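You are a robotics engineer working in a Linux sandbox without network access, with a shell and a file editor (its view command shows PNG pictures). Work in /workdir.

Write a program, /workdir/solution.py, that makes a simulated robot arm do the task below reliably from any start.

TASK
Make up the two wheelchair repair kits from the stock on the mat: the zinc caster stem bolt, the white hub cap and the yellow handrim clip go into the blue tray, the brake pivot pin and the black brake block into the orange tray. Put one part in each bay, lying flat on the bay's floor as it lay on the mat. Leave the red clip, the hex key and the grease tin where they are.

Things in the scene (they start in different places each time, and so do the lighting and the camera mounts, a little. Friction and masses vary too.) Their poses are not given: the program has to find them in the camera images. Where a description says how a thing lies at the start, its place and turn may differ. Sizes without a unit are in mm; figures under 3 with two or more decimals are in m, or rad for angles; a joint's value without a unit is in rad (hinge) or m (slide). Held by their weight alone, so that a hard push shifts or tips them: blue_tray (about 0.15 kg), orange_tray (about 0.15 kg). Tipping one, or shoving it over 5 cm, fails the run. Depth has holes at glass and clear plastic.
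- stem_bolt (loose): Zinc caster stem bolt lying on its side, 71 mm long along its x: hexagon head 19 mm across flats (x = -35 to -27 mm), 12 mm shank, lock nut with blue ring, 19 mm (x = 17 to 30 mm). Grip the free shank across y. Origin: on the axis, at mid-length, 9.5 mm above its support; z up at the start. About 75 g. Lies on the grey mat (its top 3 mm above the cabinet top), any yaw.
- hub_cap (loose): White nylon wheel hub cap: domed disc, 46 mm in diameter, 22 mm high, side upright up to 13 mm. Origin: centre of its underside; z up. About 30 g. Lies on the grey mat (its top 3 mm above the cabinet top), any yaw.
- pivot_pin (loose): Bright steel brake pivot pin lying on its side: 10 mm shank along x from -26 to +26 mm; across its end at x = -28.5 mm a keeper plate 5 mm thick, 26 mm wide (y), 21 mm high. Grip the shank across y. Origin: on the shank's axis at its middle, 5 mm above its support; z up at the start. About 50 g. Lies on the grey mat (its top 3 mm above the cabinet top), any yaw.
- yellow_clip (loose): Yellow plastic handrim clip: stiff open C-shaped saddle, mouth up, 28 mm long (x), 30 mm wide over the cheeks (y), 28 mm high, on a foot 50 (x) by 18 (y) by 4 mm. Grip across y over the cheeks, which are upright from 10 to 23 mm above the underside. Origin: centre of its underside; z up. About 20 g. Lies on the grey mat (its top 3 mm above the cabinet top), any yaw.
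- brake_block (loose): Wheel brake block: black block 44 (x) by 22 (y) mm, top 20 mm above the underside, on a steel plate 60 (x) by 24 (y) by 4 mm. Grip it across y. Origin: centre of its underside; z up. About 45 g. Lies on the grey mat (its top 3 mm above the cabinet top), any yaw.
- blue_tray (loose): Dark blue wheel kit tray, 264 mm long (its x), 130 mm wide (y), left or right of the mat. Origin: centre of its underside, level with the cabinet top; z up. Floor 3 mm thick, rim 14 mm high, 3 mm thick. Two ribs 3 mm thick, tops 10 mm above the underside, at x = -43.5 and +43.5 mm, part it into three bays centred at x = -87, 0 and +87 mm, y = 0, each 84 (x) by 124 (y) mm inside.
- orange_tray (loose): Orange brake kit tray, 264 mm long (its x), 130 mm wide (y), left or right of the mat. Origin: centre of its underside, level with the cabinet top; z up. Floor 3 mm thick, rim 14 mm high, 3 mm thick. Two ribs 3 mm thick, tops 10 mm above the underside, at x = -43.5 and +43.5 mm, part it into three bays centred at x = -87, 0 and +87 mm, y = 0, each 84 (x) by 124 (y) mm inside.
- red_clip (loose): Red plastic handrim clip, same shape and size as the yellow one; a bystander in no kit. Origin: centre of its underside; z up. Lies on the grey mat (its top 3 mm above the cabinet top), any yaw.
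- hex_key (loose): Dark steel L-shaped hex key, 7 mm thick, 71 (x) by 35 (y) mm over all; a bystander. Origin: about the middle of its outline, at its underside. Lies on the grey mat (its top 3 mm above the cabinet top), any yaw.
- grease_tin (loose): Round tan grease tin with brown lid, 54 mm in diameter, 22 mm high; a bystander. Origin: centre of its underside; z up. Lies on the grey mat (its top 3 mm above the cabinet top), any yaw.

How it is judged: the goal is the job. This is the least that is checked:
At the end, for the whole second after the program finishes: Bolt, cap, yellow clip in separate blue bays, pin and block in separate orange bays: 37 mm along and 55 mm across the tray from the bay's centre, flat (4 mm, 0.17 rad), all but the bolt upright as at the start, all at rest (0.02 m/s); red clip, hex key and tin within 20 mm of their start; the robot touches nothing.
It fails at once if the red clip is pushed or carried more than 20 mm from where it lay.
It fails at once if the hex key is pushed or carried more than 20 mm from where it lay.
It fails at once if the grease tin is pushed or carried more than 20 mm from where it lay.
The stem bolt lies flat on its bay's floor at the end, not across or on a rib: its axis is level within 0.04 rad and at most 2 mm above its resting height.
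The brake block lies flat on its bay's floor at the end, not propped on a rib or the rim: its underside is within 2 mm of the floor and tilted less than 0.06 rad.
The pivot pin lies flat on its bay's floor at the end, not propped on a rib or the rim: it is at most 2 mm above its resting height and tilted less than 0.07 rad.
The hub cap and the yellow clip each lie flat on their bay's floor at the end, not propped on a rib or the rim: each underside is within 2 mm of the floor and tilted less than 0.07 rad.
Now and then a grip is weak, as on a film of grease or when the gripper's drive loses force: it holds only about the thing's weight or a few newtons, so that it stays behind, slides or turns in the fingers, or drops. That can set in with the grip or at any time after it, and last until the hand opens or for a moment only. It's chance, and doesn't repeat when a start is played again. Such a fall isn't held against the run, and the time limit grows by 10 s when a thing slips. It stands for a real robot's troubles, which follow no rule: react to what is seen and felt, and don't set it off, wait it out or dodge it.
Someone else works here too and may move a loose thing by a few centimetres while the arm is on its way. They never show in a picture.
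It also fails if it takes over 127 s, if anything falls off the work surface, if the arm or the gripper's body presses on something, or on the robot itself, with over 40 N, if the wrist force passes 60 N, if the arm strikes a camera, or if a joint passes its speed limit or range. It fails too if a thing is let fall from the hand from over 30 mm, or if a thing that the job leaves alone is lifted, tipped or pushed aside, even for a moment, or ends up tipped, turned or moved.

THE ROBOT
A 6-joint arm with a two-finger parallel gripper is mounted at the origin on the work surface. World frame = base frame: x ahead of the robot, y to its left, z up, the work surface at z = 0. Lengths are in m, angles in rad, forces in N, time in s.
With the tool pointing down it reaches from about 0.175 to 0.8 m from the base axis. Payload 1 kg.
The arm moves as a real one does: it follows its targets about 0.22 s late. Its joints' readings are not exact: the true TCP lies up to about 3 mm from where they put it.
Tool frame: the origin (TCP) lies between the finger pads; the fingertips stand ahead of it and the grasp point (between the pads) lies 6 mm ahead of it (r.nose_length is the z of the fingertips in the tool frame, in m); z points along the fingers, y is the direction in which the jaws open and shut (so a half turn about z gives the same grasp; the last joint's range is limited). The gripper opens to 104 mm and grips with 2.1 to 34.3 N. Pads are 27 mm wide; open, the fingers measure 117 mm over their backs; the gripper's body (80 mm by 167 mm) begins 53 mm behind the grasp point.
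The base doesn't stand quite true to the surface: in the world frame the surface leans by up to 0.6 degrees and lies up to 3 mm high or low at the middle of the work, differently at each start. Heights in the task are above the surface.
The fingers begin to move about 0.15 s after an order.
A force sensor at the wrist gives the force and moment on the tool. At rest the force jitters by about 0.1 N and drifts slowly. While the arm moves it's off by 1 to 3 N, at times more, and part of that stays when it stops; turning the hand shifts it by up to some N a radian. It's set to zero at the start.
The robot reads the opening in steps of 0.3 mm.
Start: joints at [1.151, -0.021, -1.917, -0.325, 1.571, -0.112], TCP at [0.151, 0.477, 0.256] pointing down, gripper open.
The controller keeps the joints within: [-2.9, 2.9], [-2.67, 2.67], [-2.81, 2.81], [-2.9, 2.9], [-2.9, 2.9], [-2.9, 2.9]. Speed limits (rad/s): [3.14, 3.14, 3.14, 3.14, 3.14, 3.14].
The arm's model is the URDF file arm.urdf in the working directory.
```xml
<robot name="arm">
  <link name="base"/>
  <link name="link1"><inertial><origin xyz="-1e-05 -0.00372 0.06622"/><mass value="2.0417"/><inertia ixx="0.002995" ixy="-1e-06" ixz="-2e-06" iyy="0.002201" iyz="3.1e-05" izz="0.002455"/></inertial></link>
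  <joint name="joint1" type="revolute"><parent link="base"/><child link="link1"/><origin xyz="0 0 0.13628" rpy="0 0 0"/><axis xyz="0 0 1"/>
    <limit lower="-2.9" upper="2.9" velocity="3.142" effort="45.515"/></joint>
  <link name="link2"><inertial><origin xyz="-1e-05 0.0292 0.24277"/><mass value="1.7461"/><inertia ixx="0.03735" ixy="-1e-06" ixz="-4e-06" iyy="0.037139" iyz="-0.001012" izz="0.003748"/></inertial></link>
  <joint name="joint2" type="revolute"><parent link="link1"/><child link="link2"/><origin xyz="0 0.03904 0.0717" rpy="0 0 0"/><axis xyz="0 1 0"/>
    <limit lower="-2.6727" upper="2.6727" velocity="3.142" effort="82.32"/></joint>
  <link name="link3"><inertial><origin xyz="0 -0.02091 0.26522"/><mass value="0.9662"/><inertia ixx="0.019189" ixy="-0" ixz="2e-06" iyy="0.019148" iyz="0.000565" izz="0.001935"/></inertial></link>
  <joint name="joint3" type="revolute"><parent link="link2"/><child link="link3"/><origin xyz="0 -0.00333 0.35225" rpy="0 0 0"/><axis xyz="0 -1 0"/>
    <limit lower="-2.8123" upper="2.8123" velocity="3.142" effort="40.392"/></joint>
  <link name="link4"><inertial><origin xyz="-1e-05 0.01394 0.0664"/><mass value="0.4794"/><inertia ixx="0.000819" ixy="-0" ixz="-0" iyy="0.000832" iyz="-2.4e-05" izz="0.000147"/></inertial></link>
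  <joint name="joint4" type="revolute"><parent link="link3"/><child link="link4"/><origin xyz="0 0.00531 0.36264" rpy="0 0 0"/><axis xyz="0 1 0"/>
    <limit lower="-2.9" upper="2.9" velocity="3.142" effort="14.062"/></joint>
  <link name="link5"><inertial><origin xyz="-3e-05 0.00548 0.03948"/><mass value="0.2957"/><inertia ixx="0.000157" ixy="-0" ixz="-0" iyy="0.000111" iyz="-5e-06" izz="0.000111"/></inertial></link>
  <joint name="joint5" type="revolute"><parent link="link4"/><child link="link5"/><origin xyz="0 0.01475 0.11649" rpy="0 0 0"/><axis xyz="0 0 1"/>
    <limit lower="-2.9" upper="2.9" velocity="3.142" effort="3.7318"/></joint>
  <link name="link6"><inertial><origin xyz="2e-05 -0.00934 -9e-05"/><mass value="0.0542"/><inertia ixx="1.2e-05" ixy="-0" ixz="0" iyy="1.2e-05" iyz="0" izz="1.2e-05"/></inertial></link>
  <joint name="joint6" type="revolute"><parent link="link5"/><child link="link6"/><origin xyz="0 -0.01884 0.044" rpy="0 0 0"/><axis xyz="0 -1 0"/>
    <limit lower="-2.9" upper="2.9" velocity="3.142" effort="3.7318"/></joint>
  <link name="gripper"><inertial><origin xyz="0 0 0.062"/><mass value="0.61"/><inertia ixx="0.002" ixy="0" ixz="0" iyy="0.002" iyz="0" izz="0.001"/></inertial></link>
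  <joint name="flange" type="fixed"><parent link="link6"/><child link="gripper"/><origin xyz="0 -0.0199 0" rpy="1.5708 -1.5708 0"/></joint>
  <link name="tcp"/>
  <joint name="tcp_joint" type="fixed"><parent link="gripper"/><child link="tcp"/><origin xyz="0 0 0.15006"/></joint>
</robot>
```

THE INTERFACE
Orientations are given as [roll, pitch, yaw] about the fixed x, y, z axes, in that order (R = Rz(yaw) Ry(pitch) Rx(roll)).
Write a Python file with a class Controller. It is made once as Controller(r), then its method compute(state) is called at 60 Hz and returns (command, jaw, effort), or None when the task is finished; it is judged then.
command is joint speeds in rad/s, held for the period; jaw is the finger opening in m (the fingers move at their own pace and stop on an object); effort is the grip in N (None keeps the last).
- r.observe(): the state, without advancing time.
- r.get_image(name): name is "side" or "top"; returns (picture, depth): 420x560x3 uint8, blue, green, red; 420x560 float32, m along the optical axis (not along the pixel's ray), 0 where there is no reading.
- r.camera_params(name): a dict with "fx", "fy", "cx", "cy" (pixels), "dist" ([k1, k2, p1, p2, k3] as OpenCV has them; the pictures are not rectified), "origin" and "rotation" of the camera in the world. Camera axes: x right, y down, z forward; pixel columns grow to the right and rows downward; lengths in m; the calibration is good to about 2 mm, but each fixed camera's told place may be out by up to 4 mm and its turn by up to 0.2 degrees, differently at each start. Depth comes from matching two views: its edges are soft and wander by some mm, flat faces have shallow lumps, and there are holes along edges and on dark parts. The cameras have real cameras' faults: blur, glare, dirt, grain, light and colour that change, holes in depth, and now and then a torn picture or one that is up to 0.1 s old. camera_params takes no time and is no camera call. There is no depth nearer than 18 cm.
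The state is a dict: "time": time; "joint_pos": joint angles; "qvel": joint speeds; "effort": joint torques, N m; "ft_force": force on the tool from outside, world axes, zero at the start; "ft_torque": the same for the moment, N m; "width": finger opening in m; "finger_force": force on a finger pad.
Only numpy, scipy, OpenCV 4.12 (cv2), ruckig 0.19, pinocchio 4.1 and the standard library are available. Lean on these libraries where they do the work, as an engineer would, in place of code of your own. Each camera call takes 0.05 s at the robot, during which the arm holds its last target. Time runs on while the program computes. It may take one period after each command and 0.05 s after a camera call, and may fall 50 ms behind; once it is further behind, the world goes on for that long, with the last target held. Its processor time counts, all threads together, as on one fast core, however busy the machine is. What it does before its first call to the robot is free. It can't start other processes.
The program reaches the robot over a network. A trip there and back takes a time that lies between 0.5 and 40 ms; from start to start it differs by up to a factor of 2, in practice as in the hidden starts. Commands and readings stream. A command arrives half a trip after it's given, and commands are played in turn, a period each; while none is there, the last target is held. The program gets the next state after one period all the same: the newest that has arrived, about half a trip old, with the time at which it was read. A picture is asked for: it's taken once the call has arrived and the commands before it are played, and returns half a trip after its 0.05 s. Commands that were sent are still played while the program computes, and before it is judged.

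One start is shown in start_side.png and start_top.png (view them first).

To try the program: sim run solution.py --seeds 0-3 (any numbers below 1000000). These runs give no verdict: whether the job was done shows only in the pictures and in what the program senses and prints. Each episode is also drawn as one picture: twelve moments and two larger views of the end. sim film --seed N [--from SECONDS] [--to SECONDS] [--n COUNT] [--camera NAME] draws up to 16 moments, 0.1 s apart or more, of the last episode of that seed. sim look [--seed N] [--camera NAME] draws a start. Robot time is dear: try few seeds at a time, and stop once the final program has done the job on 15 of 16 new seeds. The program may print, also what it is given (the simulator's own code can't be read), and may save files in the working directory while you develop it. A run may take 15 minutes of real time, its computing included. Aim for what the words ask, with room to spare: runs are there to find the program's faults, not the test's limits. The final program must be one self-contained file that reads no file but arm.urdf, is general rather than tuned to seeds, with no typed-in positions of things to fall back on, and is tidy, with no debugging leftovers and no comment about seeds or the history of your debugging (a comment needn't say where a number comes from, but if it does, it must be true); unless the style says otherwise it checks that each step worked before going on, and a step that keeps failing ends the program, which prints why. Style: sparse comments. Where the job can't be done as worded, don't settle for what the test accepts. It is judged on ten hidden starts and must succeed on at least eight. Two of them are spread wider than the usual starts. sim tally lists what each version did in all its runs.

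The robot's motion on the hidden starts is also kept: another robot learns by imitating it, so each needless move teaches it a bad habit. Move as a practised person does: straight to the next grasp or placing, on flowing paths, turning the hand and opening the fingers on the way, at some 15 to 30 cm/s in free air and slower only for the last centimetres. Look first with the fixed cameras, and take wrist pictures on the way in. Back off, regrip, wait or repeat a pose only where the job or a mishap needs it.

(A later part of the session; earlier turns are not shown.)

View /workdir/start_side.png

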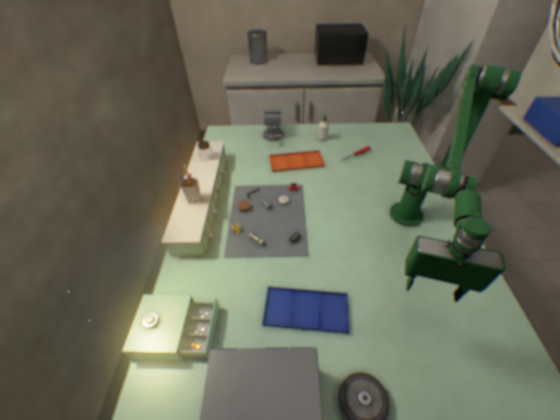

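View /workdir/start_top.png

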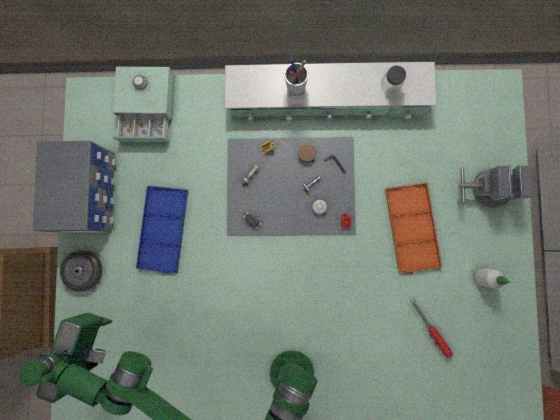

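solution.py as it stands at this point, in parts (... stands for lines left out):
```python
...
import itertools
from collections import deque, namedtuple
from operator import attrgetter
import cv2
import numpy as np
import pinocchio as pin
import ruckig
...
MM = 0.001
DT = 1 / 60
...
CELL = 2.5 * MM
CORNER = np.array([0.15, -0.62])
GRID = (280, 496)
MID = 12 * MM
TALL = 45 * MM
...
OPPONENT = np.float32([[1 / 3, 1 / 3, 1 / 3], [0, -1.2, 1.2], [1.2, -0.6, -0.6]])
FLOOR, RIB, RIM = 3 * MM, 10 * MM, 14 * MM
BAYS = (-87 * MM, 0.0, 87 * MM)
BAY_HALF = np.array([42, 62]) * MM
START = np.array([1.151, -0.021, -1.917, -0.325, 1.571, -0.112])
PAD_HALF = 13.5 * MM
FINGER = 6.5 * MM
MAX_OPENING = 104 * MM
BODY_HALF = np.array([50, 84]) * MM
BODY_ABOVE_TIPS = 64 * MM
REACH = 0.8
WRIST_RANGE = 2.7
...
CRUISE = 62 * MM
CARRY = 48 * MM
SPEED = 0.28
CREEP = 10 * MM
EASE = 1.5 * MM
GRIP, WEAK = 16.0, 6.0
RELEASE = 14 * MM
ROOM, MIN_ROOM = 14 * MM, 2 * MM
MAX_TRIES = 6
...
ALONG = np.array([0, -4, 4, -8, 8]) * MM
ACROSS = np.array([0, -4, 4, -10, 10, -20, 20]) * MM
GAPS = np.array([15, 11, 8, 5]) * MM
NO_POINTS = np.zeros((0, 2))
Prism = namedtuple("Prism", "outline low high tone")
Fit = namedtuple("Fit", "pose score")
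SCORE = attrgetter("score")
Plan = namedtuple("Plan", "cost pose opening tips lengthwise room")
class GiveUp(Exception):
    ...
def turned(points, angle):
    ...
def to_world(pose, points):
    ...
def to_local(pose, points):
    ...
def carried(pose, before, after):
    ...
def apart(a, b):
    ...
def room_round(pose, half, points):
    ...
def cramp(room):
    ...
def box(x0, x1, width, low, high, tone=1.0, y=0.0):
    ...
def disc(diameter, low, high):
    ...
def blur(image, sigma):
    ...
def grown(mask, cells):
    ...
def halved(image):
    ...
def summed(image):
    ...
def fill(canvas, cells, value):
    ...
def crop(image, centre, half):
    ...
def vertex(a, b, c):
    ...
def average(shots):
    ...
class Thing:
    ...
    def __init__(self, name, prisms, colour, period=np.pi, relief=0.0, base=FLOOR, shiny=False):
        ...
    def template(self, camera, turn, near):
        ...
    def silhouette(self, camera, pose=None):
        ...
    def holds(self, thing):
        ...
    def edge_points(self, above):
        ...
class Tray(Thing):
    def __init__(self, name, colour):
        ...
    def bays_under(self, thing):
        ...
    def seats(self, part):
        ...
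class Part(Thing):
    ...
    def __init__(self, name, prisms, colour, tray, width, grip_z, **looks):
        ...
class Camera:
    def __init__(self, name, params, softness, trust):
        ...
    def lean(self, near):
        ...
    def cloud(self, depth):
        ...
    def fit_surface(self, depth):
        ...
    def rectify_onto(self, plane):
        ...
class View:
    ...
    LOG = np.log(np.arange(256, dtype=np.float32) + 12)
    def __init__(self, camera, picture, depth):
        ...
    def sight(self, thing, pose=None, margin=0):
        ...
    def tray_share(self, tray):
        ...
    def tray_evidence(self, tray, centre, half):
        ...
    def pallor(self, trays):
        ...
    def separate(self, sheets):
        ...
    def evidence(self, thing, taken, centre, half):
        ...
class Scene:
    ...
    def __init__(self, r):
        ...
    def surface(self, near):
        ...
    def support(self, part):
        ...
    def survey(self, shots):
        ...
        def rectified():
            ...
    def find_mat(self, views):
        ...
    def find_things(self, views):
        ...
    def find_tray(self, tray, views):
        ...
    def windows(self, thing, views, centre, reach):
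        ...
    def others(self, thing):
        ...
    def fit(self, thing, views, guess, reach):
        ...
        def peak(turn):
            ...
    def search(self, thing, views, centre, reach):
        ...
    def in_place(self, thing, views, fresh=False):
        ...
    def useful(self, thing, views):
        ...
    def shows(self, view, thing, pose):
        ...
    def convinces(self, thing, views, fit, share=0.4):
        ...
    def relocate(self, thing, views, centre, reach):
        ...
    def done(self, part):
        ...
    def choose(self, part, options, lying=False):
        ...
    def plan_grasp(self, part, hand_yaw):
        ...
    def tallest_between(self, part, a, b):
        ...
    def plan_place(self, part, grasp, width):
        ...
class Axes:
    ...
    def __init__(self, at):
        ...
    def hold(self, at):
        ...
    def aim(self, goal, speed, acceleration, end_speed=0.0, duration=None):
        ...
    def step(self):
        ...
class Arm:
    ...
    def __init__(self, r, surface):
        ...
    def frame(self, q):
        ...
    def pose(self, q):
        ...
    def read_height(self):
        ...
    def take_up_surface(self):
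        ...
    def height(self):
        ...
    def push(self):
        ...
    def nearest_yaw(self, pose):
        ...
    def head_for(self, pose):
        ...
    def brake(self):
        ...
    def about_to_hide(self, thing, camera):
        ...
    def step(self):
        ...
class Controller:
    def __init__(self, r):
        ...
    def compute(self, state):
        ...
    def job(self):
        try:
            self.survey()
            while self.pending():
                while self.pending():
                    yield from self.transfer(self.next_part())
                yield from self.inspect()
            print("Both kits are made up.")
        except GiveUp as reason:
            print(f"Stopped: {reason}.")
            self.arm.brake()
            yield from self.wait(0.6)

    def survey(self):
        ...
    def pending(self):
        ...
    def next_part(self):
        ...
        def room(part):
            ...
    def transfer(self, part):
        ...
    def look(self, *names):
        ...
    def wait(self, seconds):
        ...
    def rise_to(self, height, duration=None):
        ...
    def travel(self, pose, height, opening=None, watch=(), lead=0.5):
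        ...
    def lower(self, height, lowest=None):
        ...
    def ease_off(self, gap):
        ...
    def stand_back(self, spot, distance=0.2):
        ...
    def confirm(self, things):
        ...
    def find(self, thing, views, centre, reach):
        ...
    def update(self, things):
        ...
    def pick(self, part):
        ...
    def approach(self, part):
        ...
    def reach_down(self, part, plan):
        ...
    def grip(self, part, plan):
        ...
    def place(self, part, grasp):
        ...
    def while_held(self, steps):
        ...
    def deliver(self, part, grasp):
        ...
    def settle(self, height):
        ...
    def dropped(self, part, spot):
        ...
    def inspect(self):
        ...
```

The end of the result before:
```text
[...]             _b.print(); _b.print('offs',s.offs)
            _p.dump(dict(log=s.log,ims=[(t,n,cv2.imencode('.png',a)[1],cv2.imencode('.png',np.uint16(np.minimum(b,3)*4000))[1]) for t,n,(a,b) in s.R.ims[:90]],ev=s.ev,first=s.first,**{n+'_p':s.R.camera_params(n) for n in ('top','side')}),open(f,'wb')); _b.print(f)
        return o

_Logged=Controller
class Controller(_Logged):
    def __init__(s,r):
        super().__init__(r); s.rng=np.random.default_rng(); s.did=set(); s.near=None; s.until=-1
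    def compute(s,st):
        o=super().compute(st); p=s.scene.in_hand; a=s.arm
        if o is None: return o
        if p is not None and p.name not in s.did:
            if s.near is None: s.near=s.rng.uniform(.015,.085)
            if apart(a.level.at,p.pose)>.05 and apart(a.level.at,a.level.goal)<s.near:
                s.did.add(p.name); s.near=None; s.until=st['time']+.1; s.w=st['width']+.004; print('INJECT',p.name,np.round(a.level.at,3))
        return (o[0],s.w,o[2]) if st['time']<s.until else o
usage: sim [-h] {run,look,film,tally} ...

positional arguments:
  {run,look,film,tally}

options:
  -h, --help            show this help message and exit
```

```bash
cd /workdir && sed -i 's/print("Both kits are made up.")/print("All five parts are in their bays.")/' solution.py && python3 -m pyflakes solution.py 2>/dev/null; python3 dev/t1.py 0 20 2>&1 | tail -24; sim run solution.py --seeds 100-103
```

```text
8 0.03 0.50 [572.73  -1.96   0.  ] [310.01 400.05] not in place: []
    grease 1.19/0.79 hub 1.43/0.69 red 0.86/0.43 yellow 0.88/0.51 stem 1.09/0.32 brake 0.94/0.90 hex 0.84/0.26 pivot 0.74/0.34 blue 1.02/0.00 orange 0.95/0.00 false pin 0.34 room [15, 15, 15, 15, 15]
9 0.03 0.51 [576.36   3.43   0.  ] [307.98 398.3 ] not in place: []
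    grease 1.15/0.78 hub 1.43/0.88 red 0.80/0.54 yellow 0.86/0.58 stem 0.99/0.52 brake 1.03/0.95 hex 0.71/0.37 pivot 0.62/0.35 blue 0.93/0.00 orange 0.82/0.00 false pin 0.28 room [15, 15, 15, 15, 14]
10 0.03 0.50 [573.02   0.81   0.  ] [310.22 399.92] not in place: []
    grease 1.24/0.83 hub 1.42/0.82 red 0.84/0.53 yellow 0.91/0.48 stem 1.09/0.52 brake 1.02/0.95 hex 0.70/0.33 pivot 0.77/0.44 blue 0.95/0.00 orange 0.99/0.00 false pin 0.36 room [15, 12, 15, 15, 15]
11 0.03 0.51 [572.46   1.66   0.  ] [307.02 396.24] not in place: []
    grease 1.13/0.82 hub 1.37/0.72 red 0.68/0.57 yellow 0.80/0.49 stem 0.87/0.54 brake 0.98/0.95 hex 0.75/0.22 pivot 0.62/0.36 blue 0.73/0.00 orange 0.75/0.00 false pin 0.40 room [15, 15, 15, 15, 15]
12 0.03 0.50 [573.86   3.14   0.  ] [309.58 398.6 ] not in place: []
    grease 1.21/0.77 hub 1.36/0.41 red 0.85/0.45 yellow 0.91/0.33 stem 0.98/0.25 brake 1.17/0.89 hex 0.79/0.30 pivot 0.75/0.31 blue 0.84/0.00 orange 0.91/0.00 false pin 0.44 room [15, 15, 15, 15, 15]
13 0.03 0.51 [573.12   1.66   0.  ] [310.78 400.33] not in place: []
    grease 1.14/0.85 hub 1.38/0.88 red 0.82/0.53 yellow 0.76/0.61 stem 0.90/0.52 brake 1.24/1.05 hex 0.82/0.33 pivot 0.69/0.41 blue 0.91/0.00 orange 0.66/0.00 false pin 0.27 room [11, 15, 15, 15, 15]
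14 0.03 0.52 [572.01   3.59   0.  ] [309.98 400.04] not in place: []
    grease 1.14/0.79 hub 1.16/0.64 red 0.86/0.52 yellow 0.83/0.45 stem 1.03/0.40 brake 0.97/0.97 hex 0.81/0.35 pivot 0.71/0.31 blue 0.84/0.00 orange 0.88/0.00 false pin 0.41 room [15, 15, 15, 15, 15]
15 0.03 0.51 [570.43   4.08   0.  ] [309.5  399.28] not in place: []
    grease 1.17/0.67 hub 1.28/0.49 red 0.84/0.45 yellow 0.85/0.30 stem 0.87/0.28 brake 1.27/0.86 hex 0.80/0.34 pivot 0.75/0.32 blue 0.96/0.00 orange 0.87/0.00 false pin 0.37 room [15, 15, 15, 15, 15]
16 0.03 0.50 [574.13  -3.21   0.  ] [310.   399.99] not in place: []
    grease 1.16/0.66 hub 1.38/0.63 red 0.85/0.45 yellow 0.88/0.48 stem 0.90/0.25 brake 1.10/0.90 hex 0.74/0.34 pivot 0.74/0.37 blue 0.84/0.00 orange 0.97/0.00 false pin 0.41 room [15, 15, 15, 15, 15]
17 0.03 0.51 [571.3    2.69   0.  ] [309.4  398.87] not in place: []
    grease 1.16/0.89 hub 1.48/0.82 red 0.82/0.45 yellow 0.90/0.51 stem 1.01/0.57 brake 1.16/0.99 hex 0.84/0.33 pivot 0.64/0.36 blue 0.90/0.00 orange 0.85/0.00 false pin 0.29 room [15, 15, 11, 15, 15]
18 0.03 0.51 [572.91   3.36   0.  ] [308.61 398.48] not in place: []
    grease 1.15/0.79 hub 1.61/0.73 red 0.85/0.54 yellow 0.87/0.55 stem 1.02/0.51 brake 0.93/0.92 hex 0.86/0.28 pivot 0.56/0.34 blue 0.95/0.00 orange 0.90/0.00 false pin 0.29 room [15, 15, 15, 15, 15]
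19 0.03 0.59 [576.47   3.22   0.  ] [309.45 398.63] not in place: []
    grease 1.18/0.66 hub 1.45/0.68 red 0.86/0.44 yellow 0.91/0.42 stem 1.04/0.38 brake 1.06/0.80 hex 0.74/0.36 pivot 0.62/0.32 blue 0.81/0.00 orange 0.96/0.00 false pin 0.41 room [15, 15, 15, 15, 15]
seed 100: ran (36.61 s, 0.54 s of it while the program computed)
  peaks (forces smoothed over 0.04 s; joint_speed as a share of its limit): {'wrist_N': 7.17, 'joint_speed': 0.37}
  printed:
    The grip on the stem bolt is weak.
    All five parts are in their bays.
seed 101: ran (38.53 s, 0.59 s of it while the program computed)
  peaks (forces smoothed over 0.04 s; joint_speed as a share of its limit): {'wrist_N': 6.08, 'joint_speed': 0.38}
  printed:
    All five parts are in their bays.
seed 102: ran (36.84 s, 0.62 s of it while the program computed)
  peaks (forces smoothed over 0.04 s; joint_speed as a share of its limit): {'wrist_N': 8.28, 'joint_speed': 0.57}; upsets: ['stem_bolt was moved 26 mm at 2.5 s']
  printed:
    The stem bolt has been moved.
    All five parts are in their bays.
seed 103: ran (37.44 s, 0.6 s of it while the program computed)
  peaks (forces smoothed over 0.04 s; joint_speed as a share of its limit): {'wrist_N': 8.17, 'joint_speed': 0.39}; upsets: ['stem_bolt was moved 18 mm at 3.2 s']
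  printed:
    All five parts are in their bays.
seed 100 drawn, picture: /workdir/pics/film_46_100.png
seed 101 drawn, picture: /workdir/pics/film_46_101.png
seed 102 drawn, picture: /workdir/pics/film_46_102.png
seed 103 drawn, picture: /workdir/pics/film_46_103.png
4 run
```

View /workdir/pics/film_46_103.png

```bash
cd /workdir && cat > dev/ends.py <<'E'
import sys,glob,cv2,numpy as np
ims=[]
for s in sys.argv[1:]:
    f=sorted(glob.glob(f'pics/film_*_{s}.png'),key=lambda f:int(f.split('_')[1]))[-1]
    a=cv2.imread(f); h,w=a.shape[:2]
    b=cv2.resize(a[790:1010,90:510],None,fx=2.2,fy=2.2,interpolation=cv2.INTER_CUBIC)
    cv2.putText(b,s,(5,25),0,0.9,(0,0,255),2); ims.append(b)
while len(ims)%2: ims.append(ims[0]*0)
cv2.imwrite('pics/ends.png',np.vstack([np.hstack(ims[i:i+2]) for i in range(0,len(ims),2)]))
print(h,w)
E
python3 dev/ends.py 100 101 102 103
```

View /workdir/pics/ends.png

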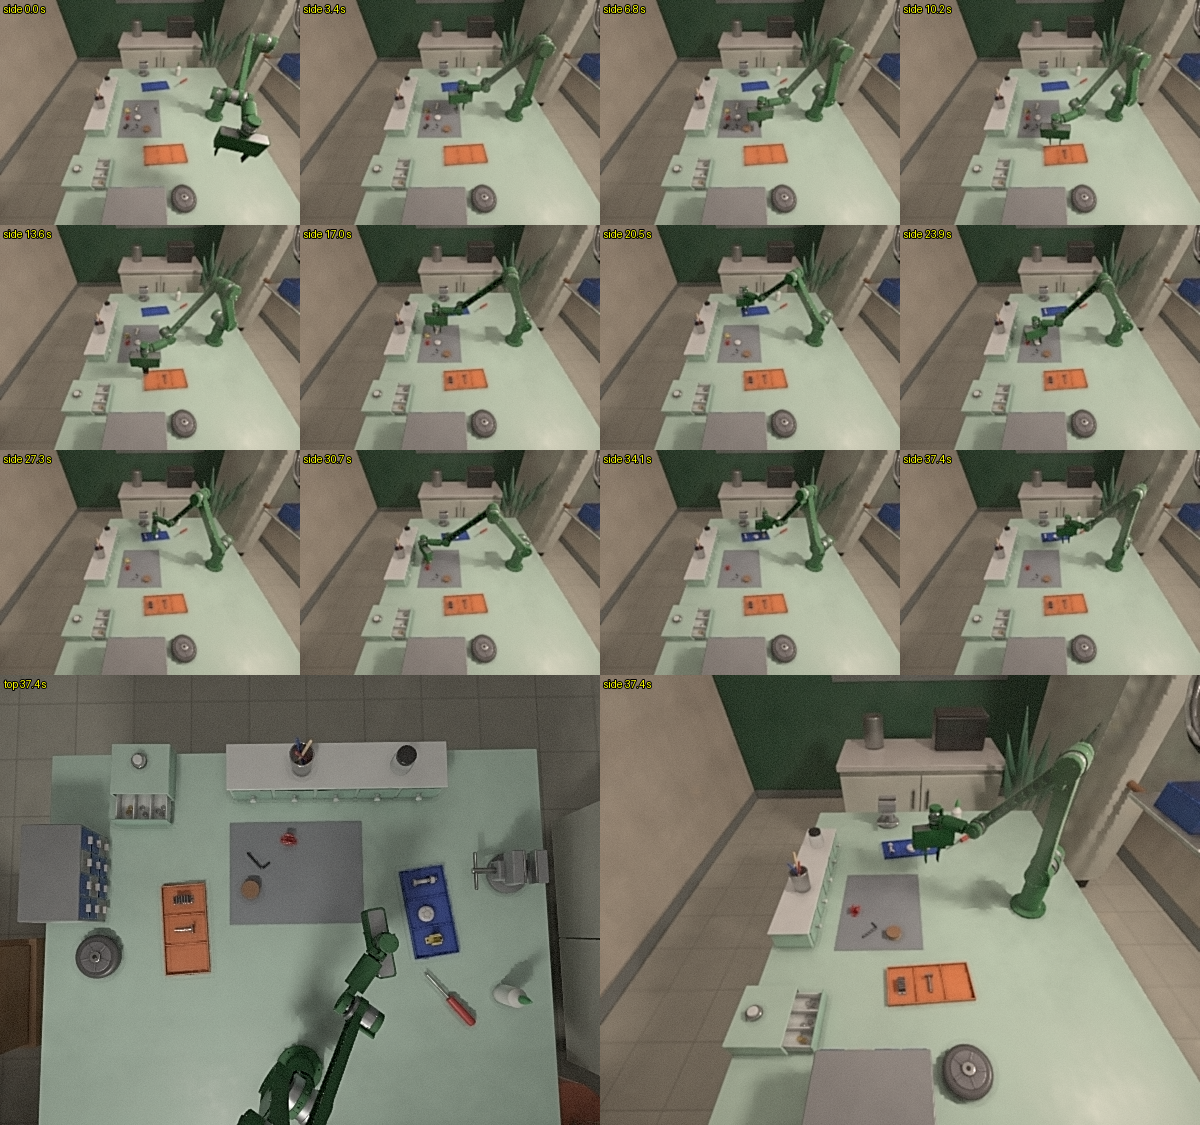

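```text
1125 1200
```

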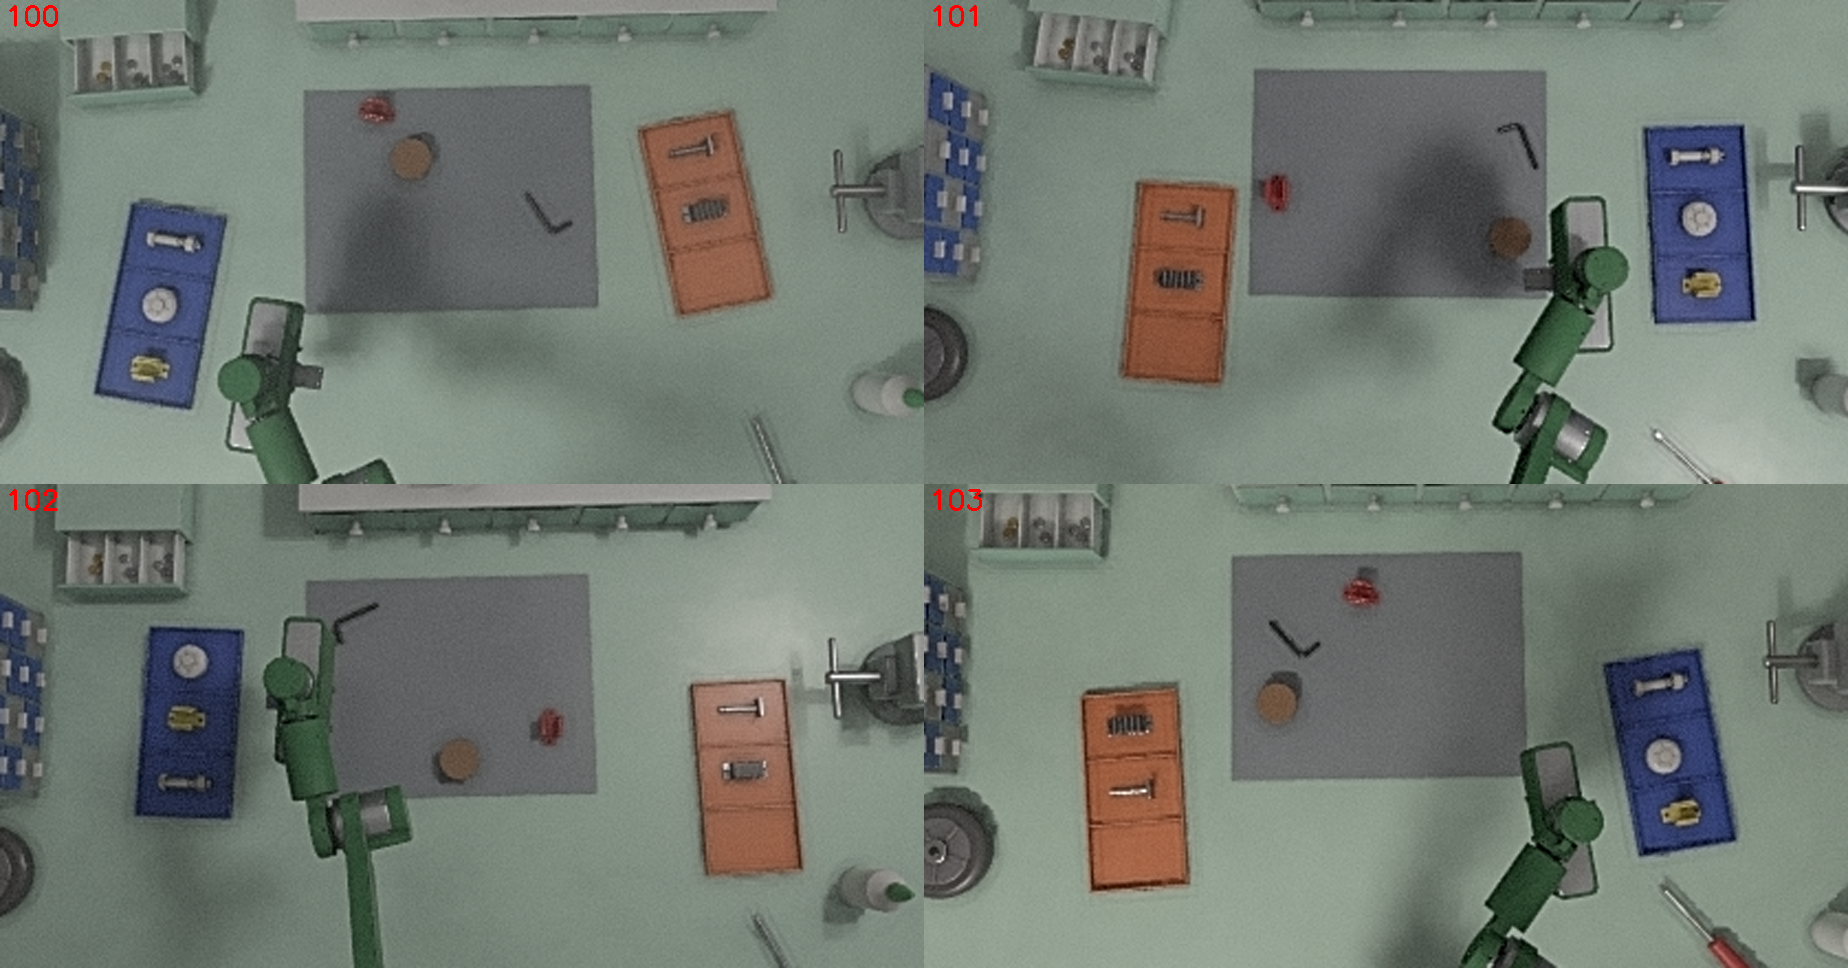

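```bash
cd /workdir && sim run solution.py --seeds 104-107 && python3 dev/ends.py 104 105 106 107
```

View /workdir/pics/ends.png

```text
seed 104: ran (35.43 s, 0.66 s of it while the program computed)
  peaks (forces smoothed over 0.04 s; joint_speed as a share of its limit): {'wrist_N': 8.33, 'joint_speed': 0.43}
  printed:
    All five parts are in their bays.
seed 105: ran (35.82 s, 0.61 s of it while the program computed)
  peaks (forces smoothed over 0.04 s; joint_speed as a share of its limit): {'wrist_N': 8.47, 'joint_speed': 0.51}; upsets: ['stem_bolt was moved 29 mm at 5.6 s']
  printed:
    All five parts are in their bays.
seed 106: ran (36.88 s, 0.62 s of it while the program computed)
  peaks (forces smoothed over 0.04 s; joint_speed as a share of its limit): {'wrist_N': 7.85, 'joint_speed': 0.4}
  printed:
    The stem bolt slipped from the fingers.
    All five parts are in their bays.
seed 107: ran (36.09 s, 0.52 s of it while the program computed)
  peaks (forces smoothed over 0.04 s; joint_speed as a share of its limit): {'wrist_N': 6.79, 'joint_speed': 0.49}
  printed:
    The grip on the hub cap is weak.
    All five parts are in their bays.
seed 104 drawn, picture: /workdir/pics/film_50_104.png
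seed 105 drawn, picture: /workdir/pics/film_50_105.png
seed 106 drawn, picture: /workdir/pics/film_50_106.png
seed 107 drawn, picture: /workdir/pics/film_50_107.png
4 run
1125 1200
```

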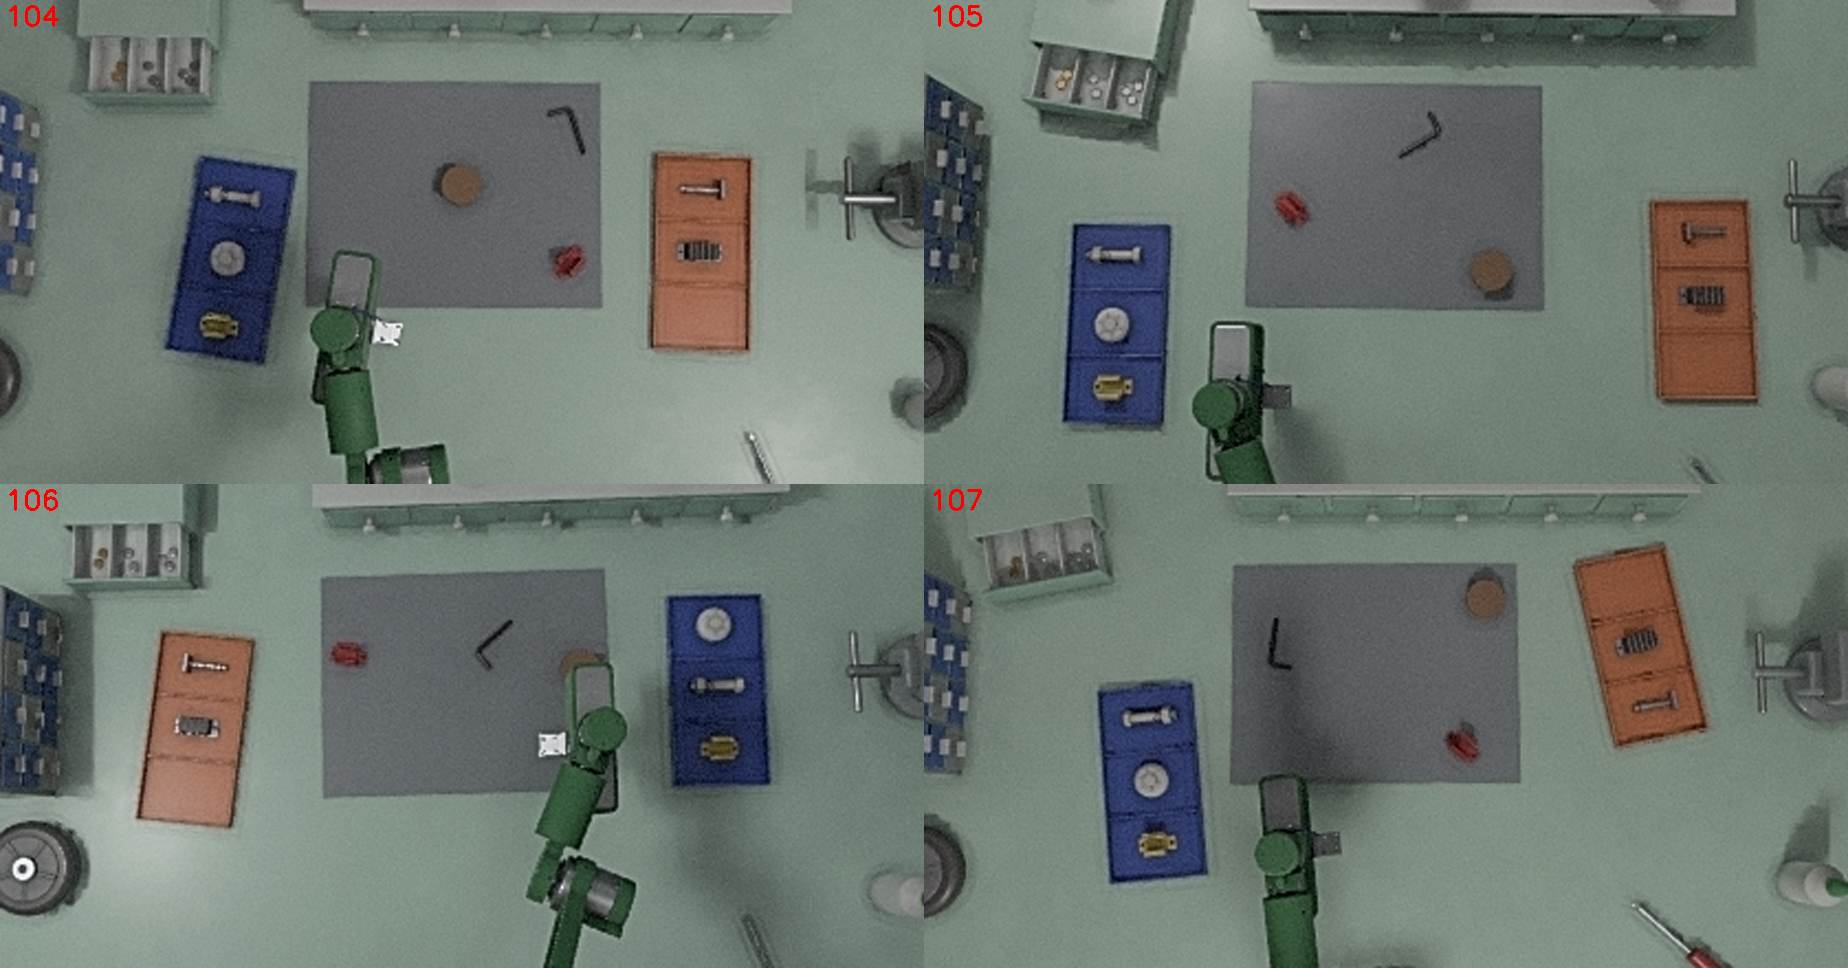

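```bash
cd /workdir && sim film --seed 106 --from 15 --to 24 --n 16 --camera top
```

```bash
cd /workdir && sim run solution.py --seeds 108-111 && python3 dev/ends.py 108 109 110 111
```

View /workdir/pics/ends.png

```text
picture: /workdir/pics/part_1_106.png
```

```text
seed 108: ran (35.12 s, 0.57 s of it while the program computed)
  peaks (forces smoothed over 0.04 s; joint_speed as a share of its limit): {'wrist_N': 6.65, 'joint_speed': 0.58}; upsets: ['stem_bolt was moved 27 mm at 2.8 s']
  printed:
    All five parts are in their bays.
seed 109: ran (37.71 s, 0.3 s of it while the program computed)
  peaks (forces smoothed over 0.04 s; joint_speed as a share of its limit): {'wrist_N': 5.35, 'joint_speed': 0.35}
  printed:
    All five parts are in their bays.
seed 110: ran (37.6 s, 0.68 s of it while the program computed)
  peaks (forces smoothed over 0.04 s; joint_speed as a share of its limit): {'wrist_N': 5.76, 'joint_speed': 0.61}
  printed:
    All five parts are in their bays.
seed 111: ran (34.24 s, 0.65 s of it while the program computed)
  peaks (forces smoothed over 0.04 s; joint_speed as a share of its limit): {'wrist_N': 5.27, 'joint_speed': 0.6}
  printed:
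    All five parts are in their bays.
seed 108 drawn, picture: /workdir/pics/film_54_108.png
seed 109 drawn, picture: /workdir/pics/film_54_109.png
seed 110 drawn, picture: /workdir/pics/film_54_110.png
seed 111 drawn, picture: /workdir/pics/film_54_111.png
4 run
1125 1200
```

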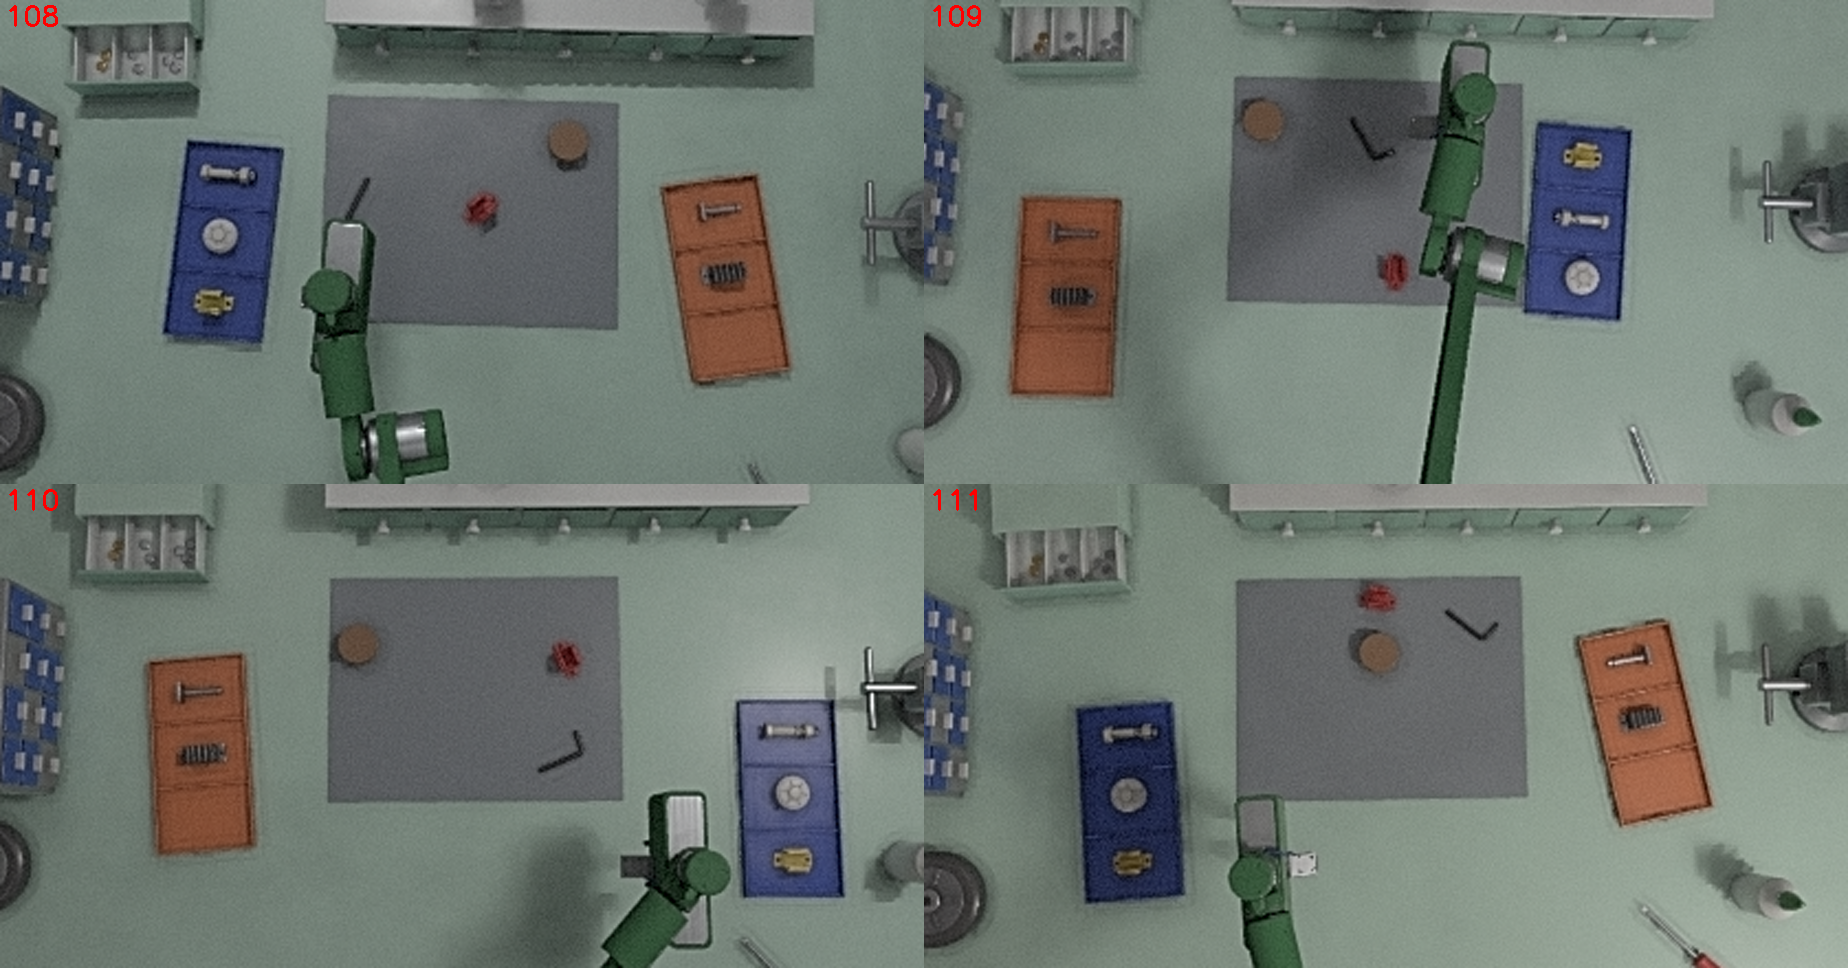

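View /workdir/pics/part_1_106.png

```bash
cd /workdir && sim run solution.py --seeds 112-115 && python3 dev/ends.py 112 113 114 115; sim tally | tail -3
```

View /workdir/pics/ends.png

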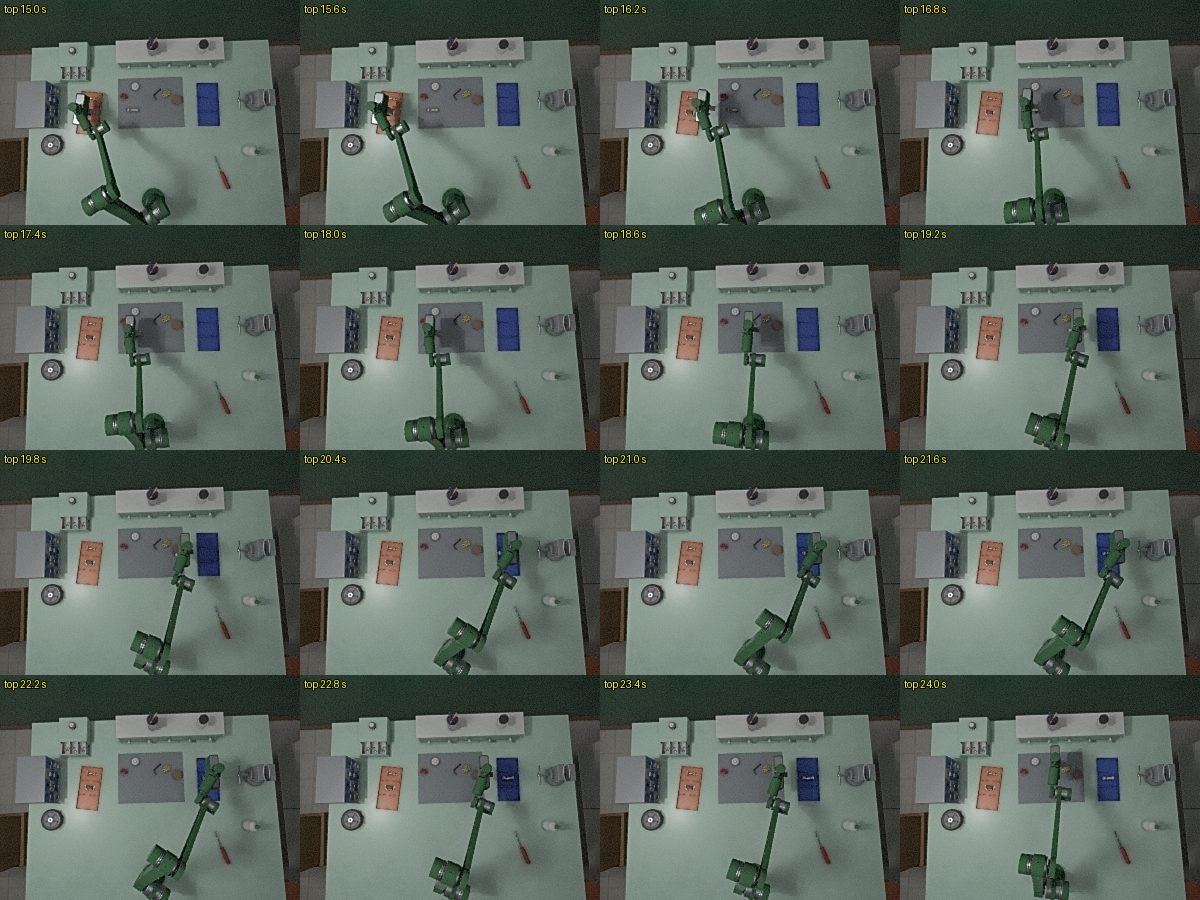

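```text
seed 112: ran (36.11 s, 0.5 s of it while the program computed)
  peaks (forces smoothed over 0.04 s; joint_speed as a share of its limit): {'wrist_N': 4.44, 'joint_speed': 0.64}
  printed:
    The grip on the hub cap is weak.
    All five parts are in their bays.
seed 113: ran (37.1 s, 0.51 s of it while the program computed)
  peaks (forces smoothed over 0.04 s; joint_speed as a share of its limit): {'wrist_N': 3.79, 'joint_speed': 0.62}
  printed:
    All five parts are in their bays.
seed 114: ran (34.18 s, 0.45 s of it while the program computed)
  peaks (forces smoothed over 0.04 s; joint_speed as a share of its limit): {'wrist_N': 6.07, 'joint_speed': 0.27}
  printed:
    All five parts are in their bays.
seed 115: ran (39.71 s, 0.5 s of it while the program computed)
  peaks (forces smoothed over 0.04 s; joint_speed as a share of its limit): {'wrist_N': 4.87, 'joint_speed': 0.5}
  printed:
    All five parts are in their bays.
seed 112 drawn, picture: /workdir/pics/film_58_112.png
seed 113 drawn, picture: /workdir/pics/film_58_113.png
seed 114 drawn, picture: /workdir/pics/film_58_114.png
seed 115 drawn, picture: /workdir/pics/film_58_115.png
4 run
1125 1200
version 9, dev/logged.py: 3 runs, on seeds 17-19; peak wrist force 12 N, highest fall 32 mm, largest shift of a thing to be left alone 0 mm
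version 10, dev/logged.py: 2 runs, on seeds 17-18; peak wrist force 6 N, highest fall 34 mm, largest shift of a thing to be left alone 0 mm
version 11, solution.py as it stands: 16 runs, on seeds 100-115; peak wrist force 8 N, highest fall 0 mm, largest shift of a thing to be left alone 0 mm
```

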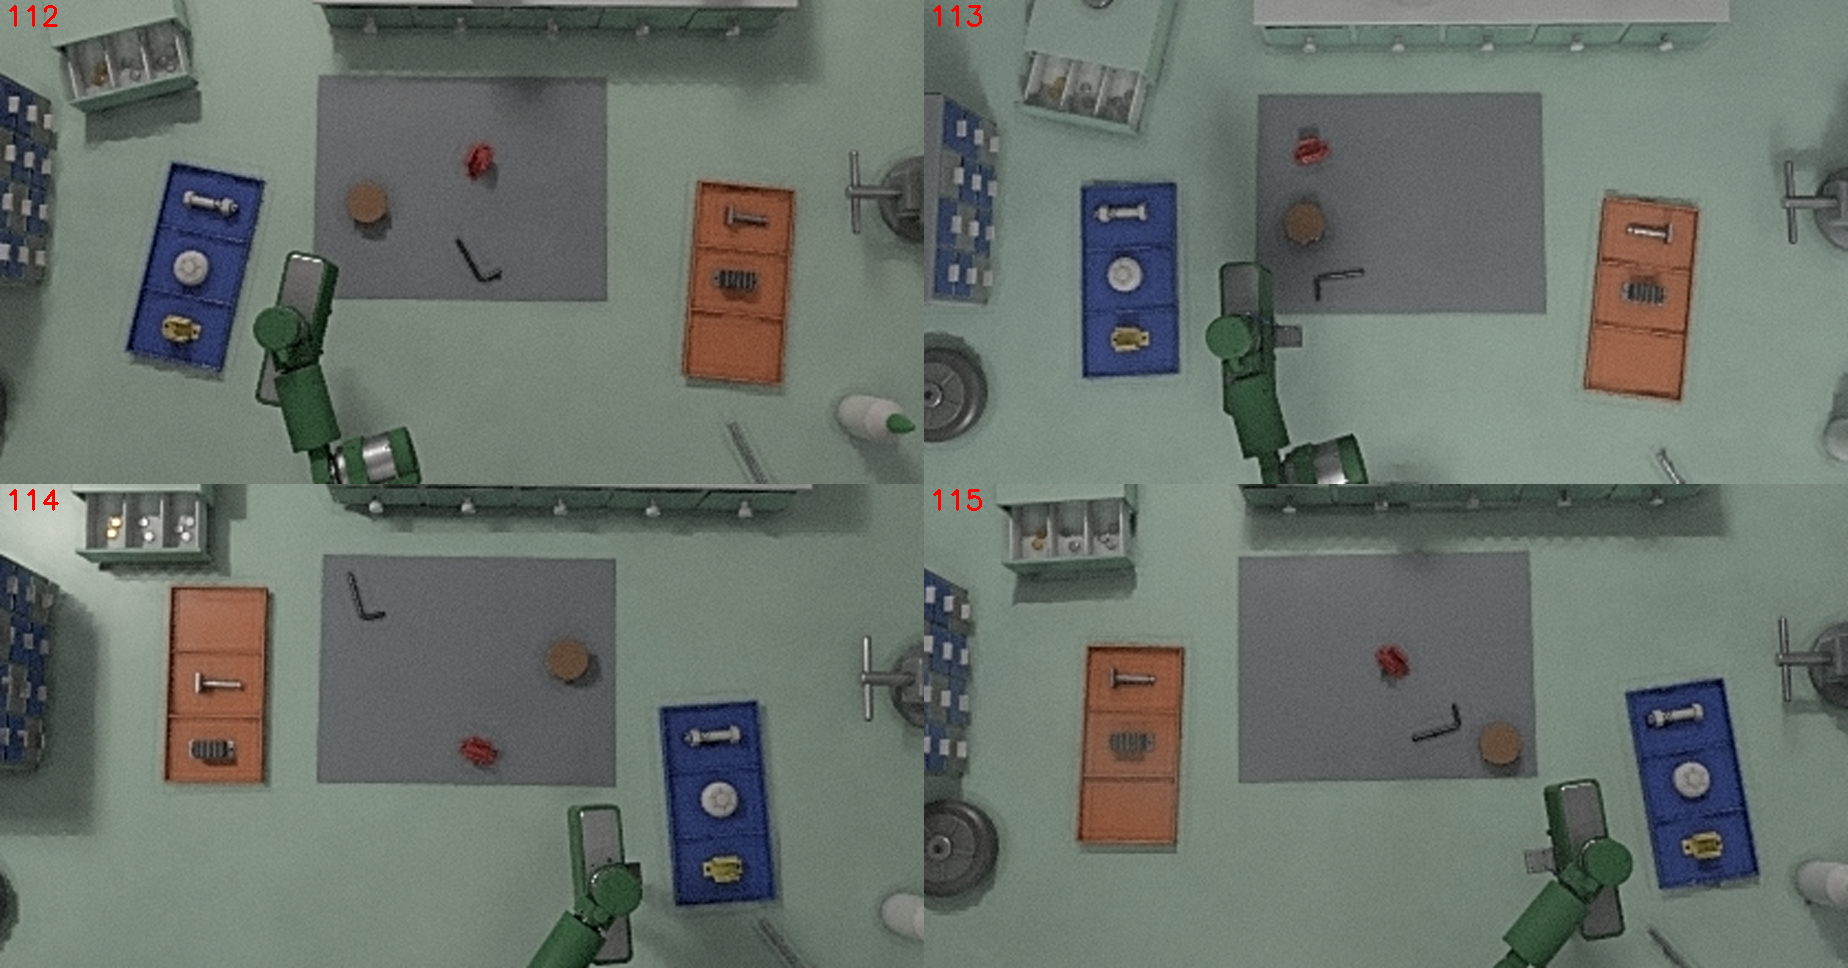

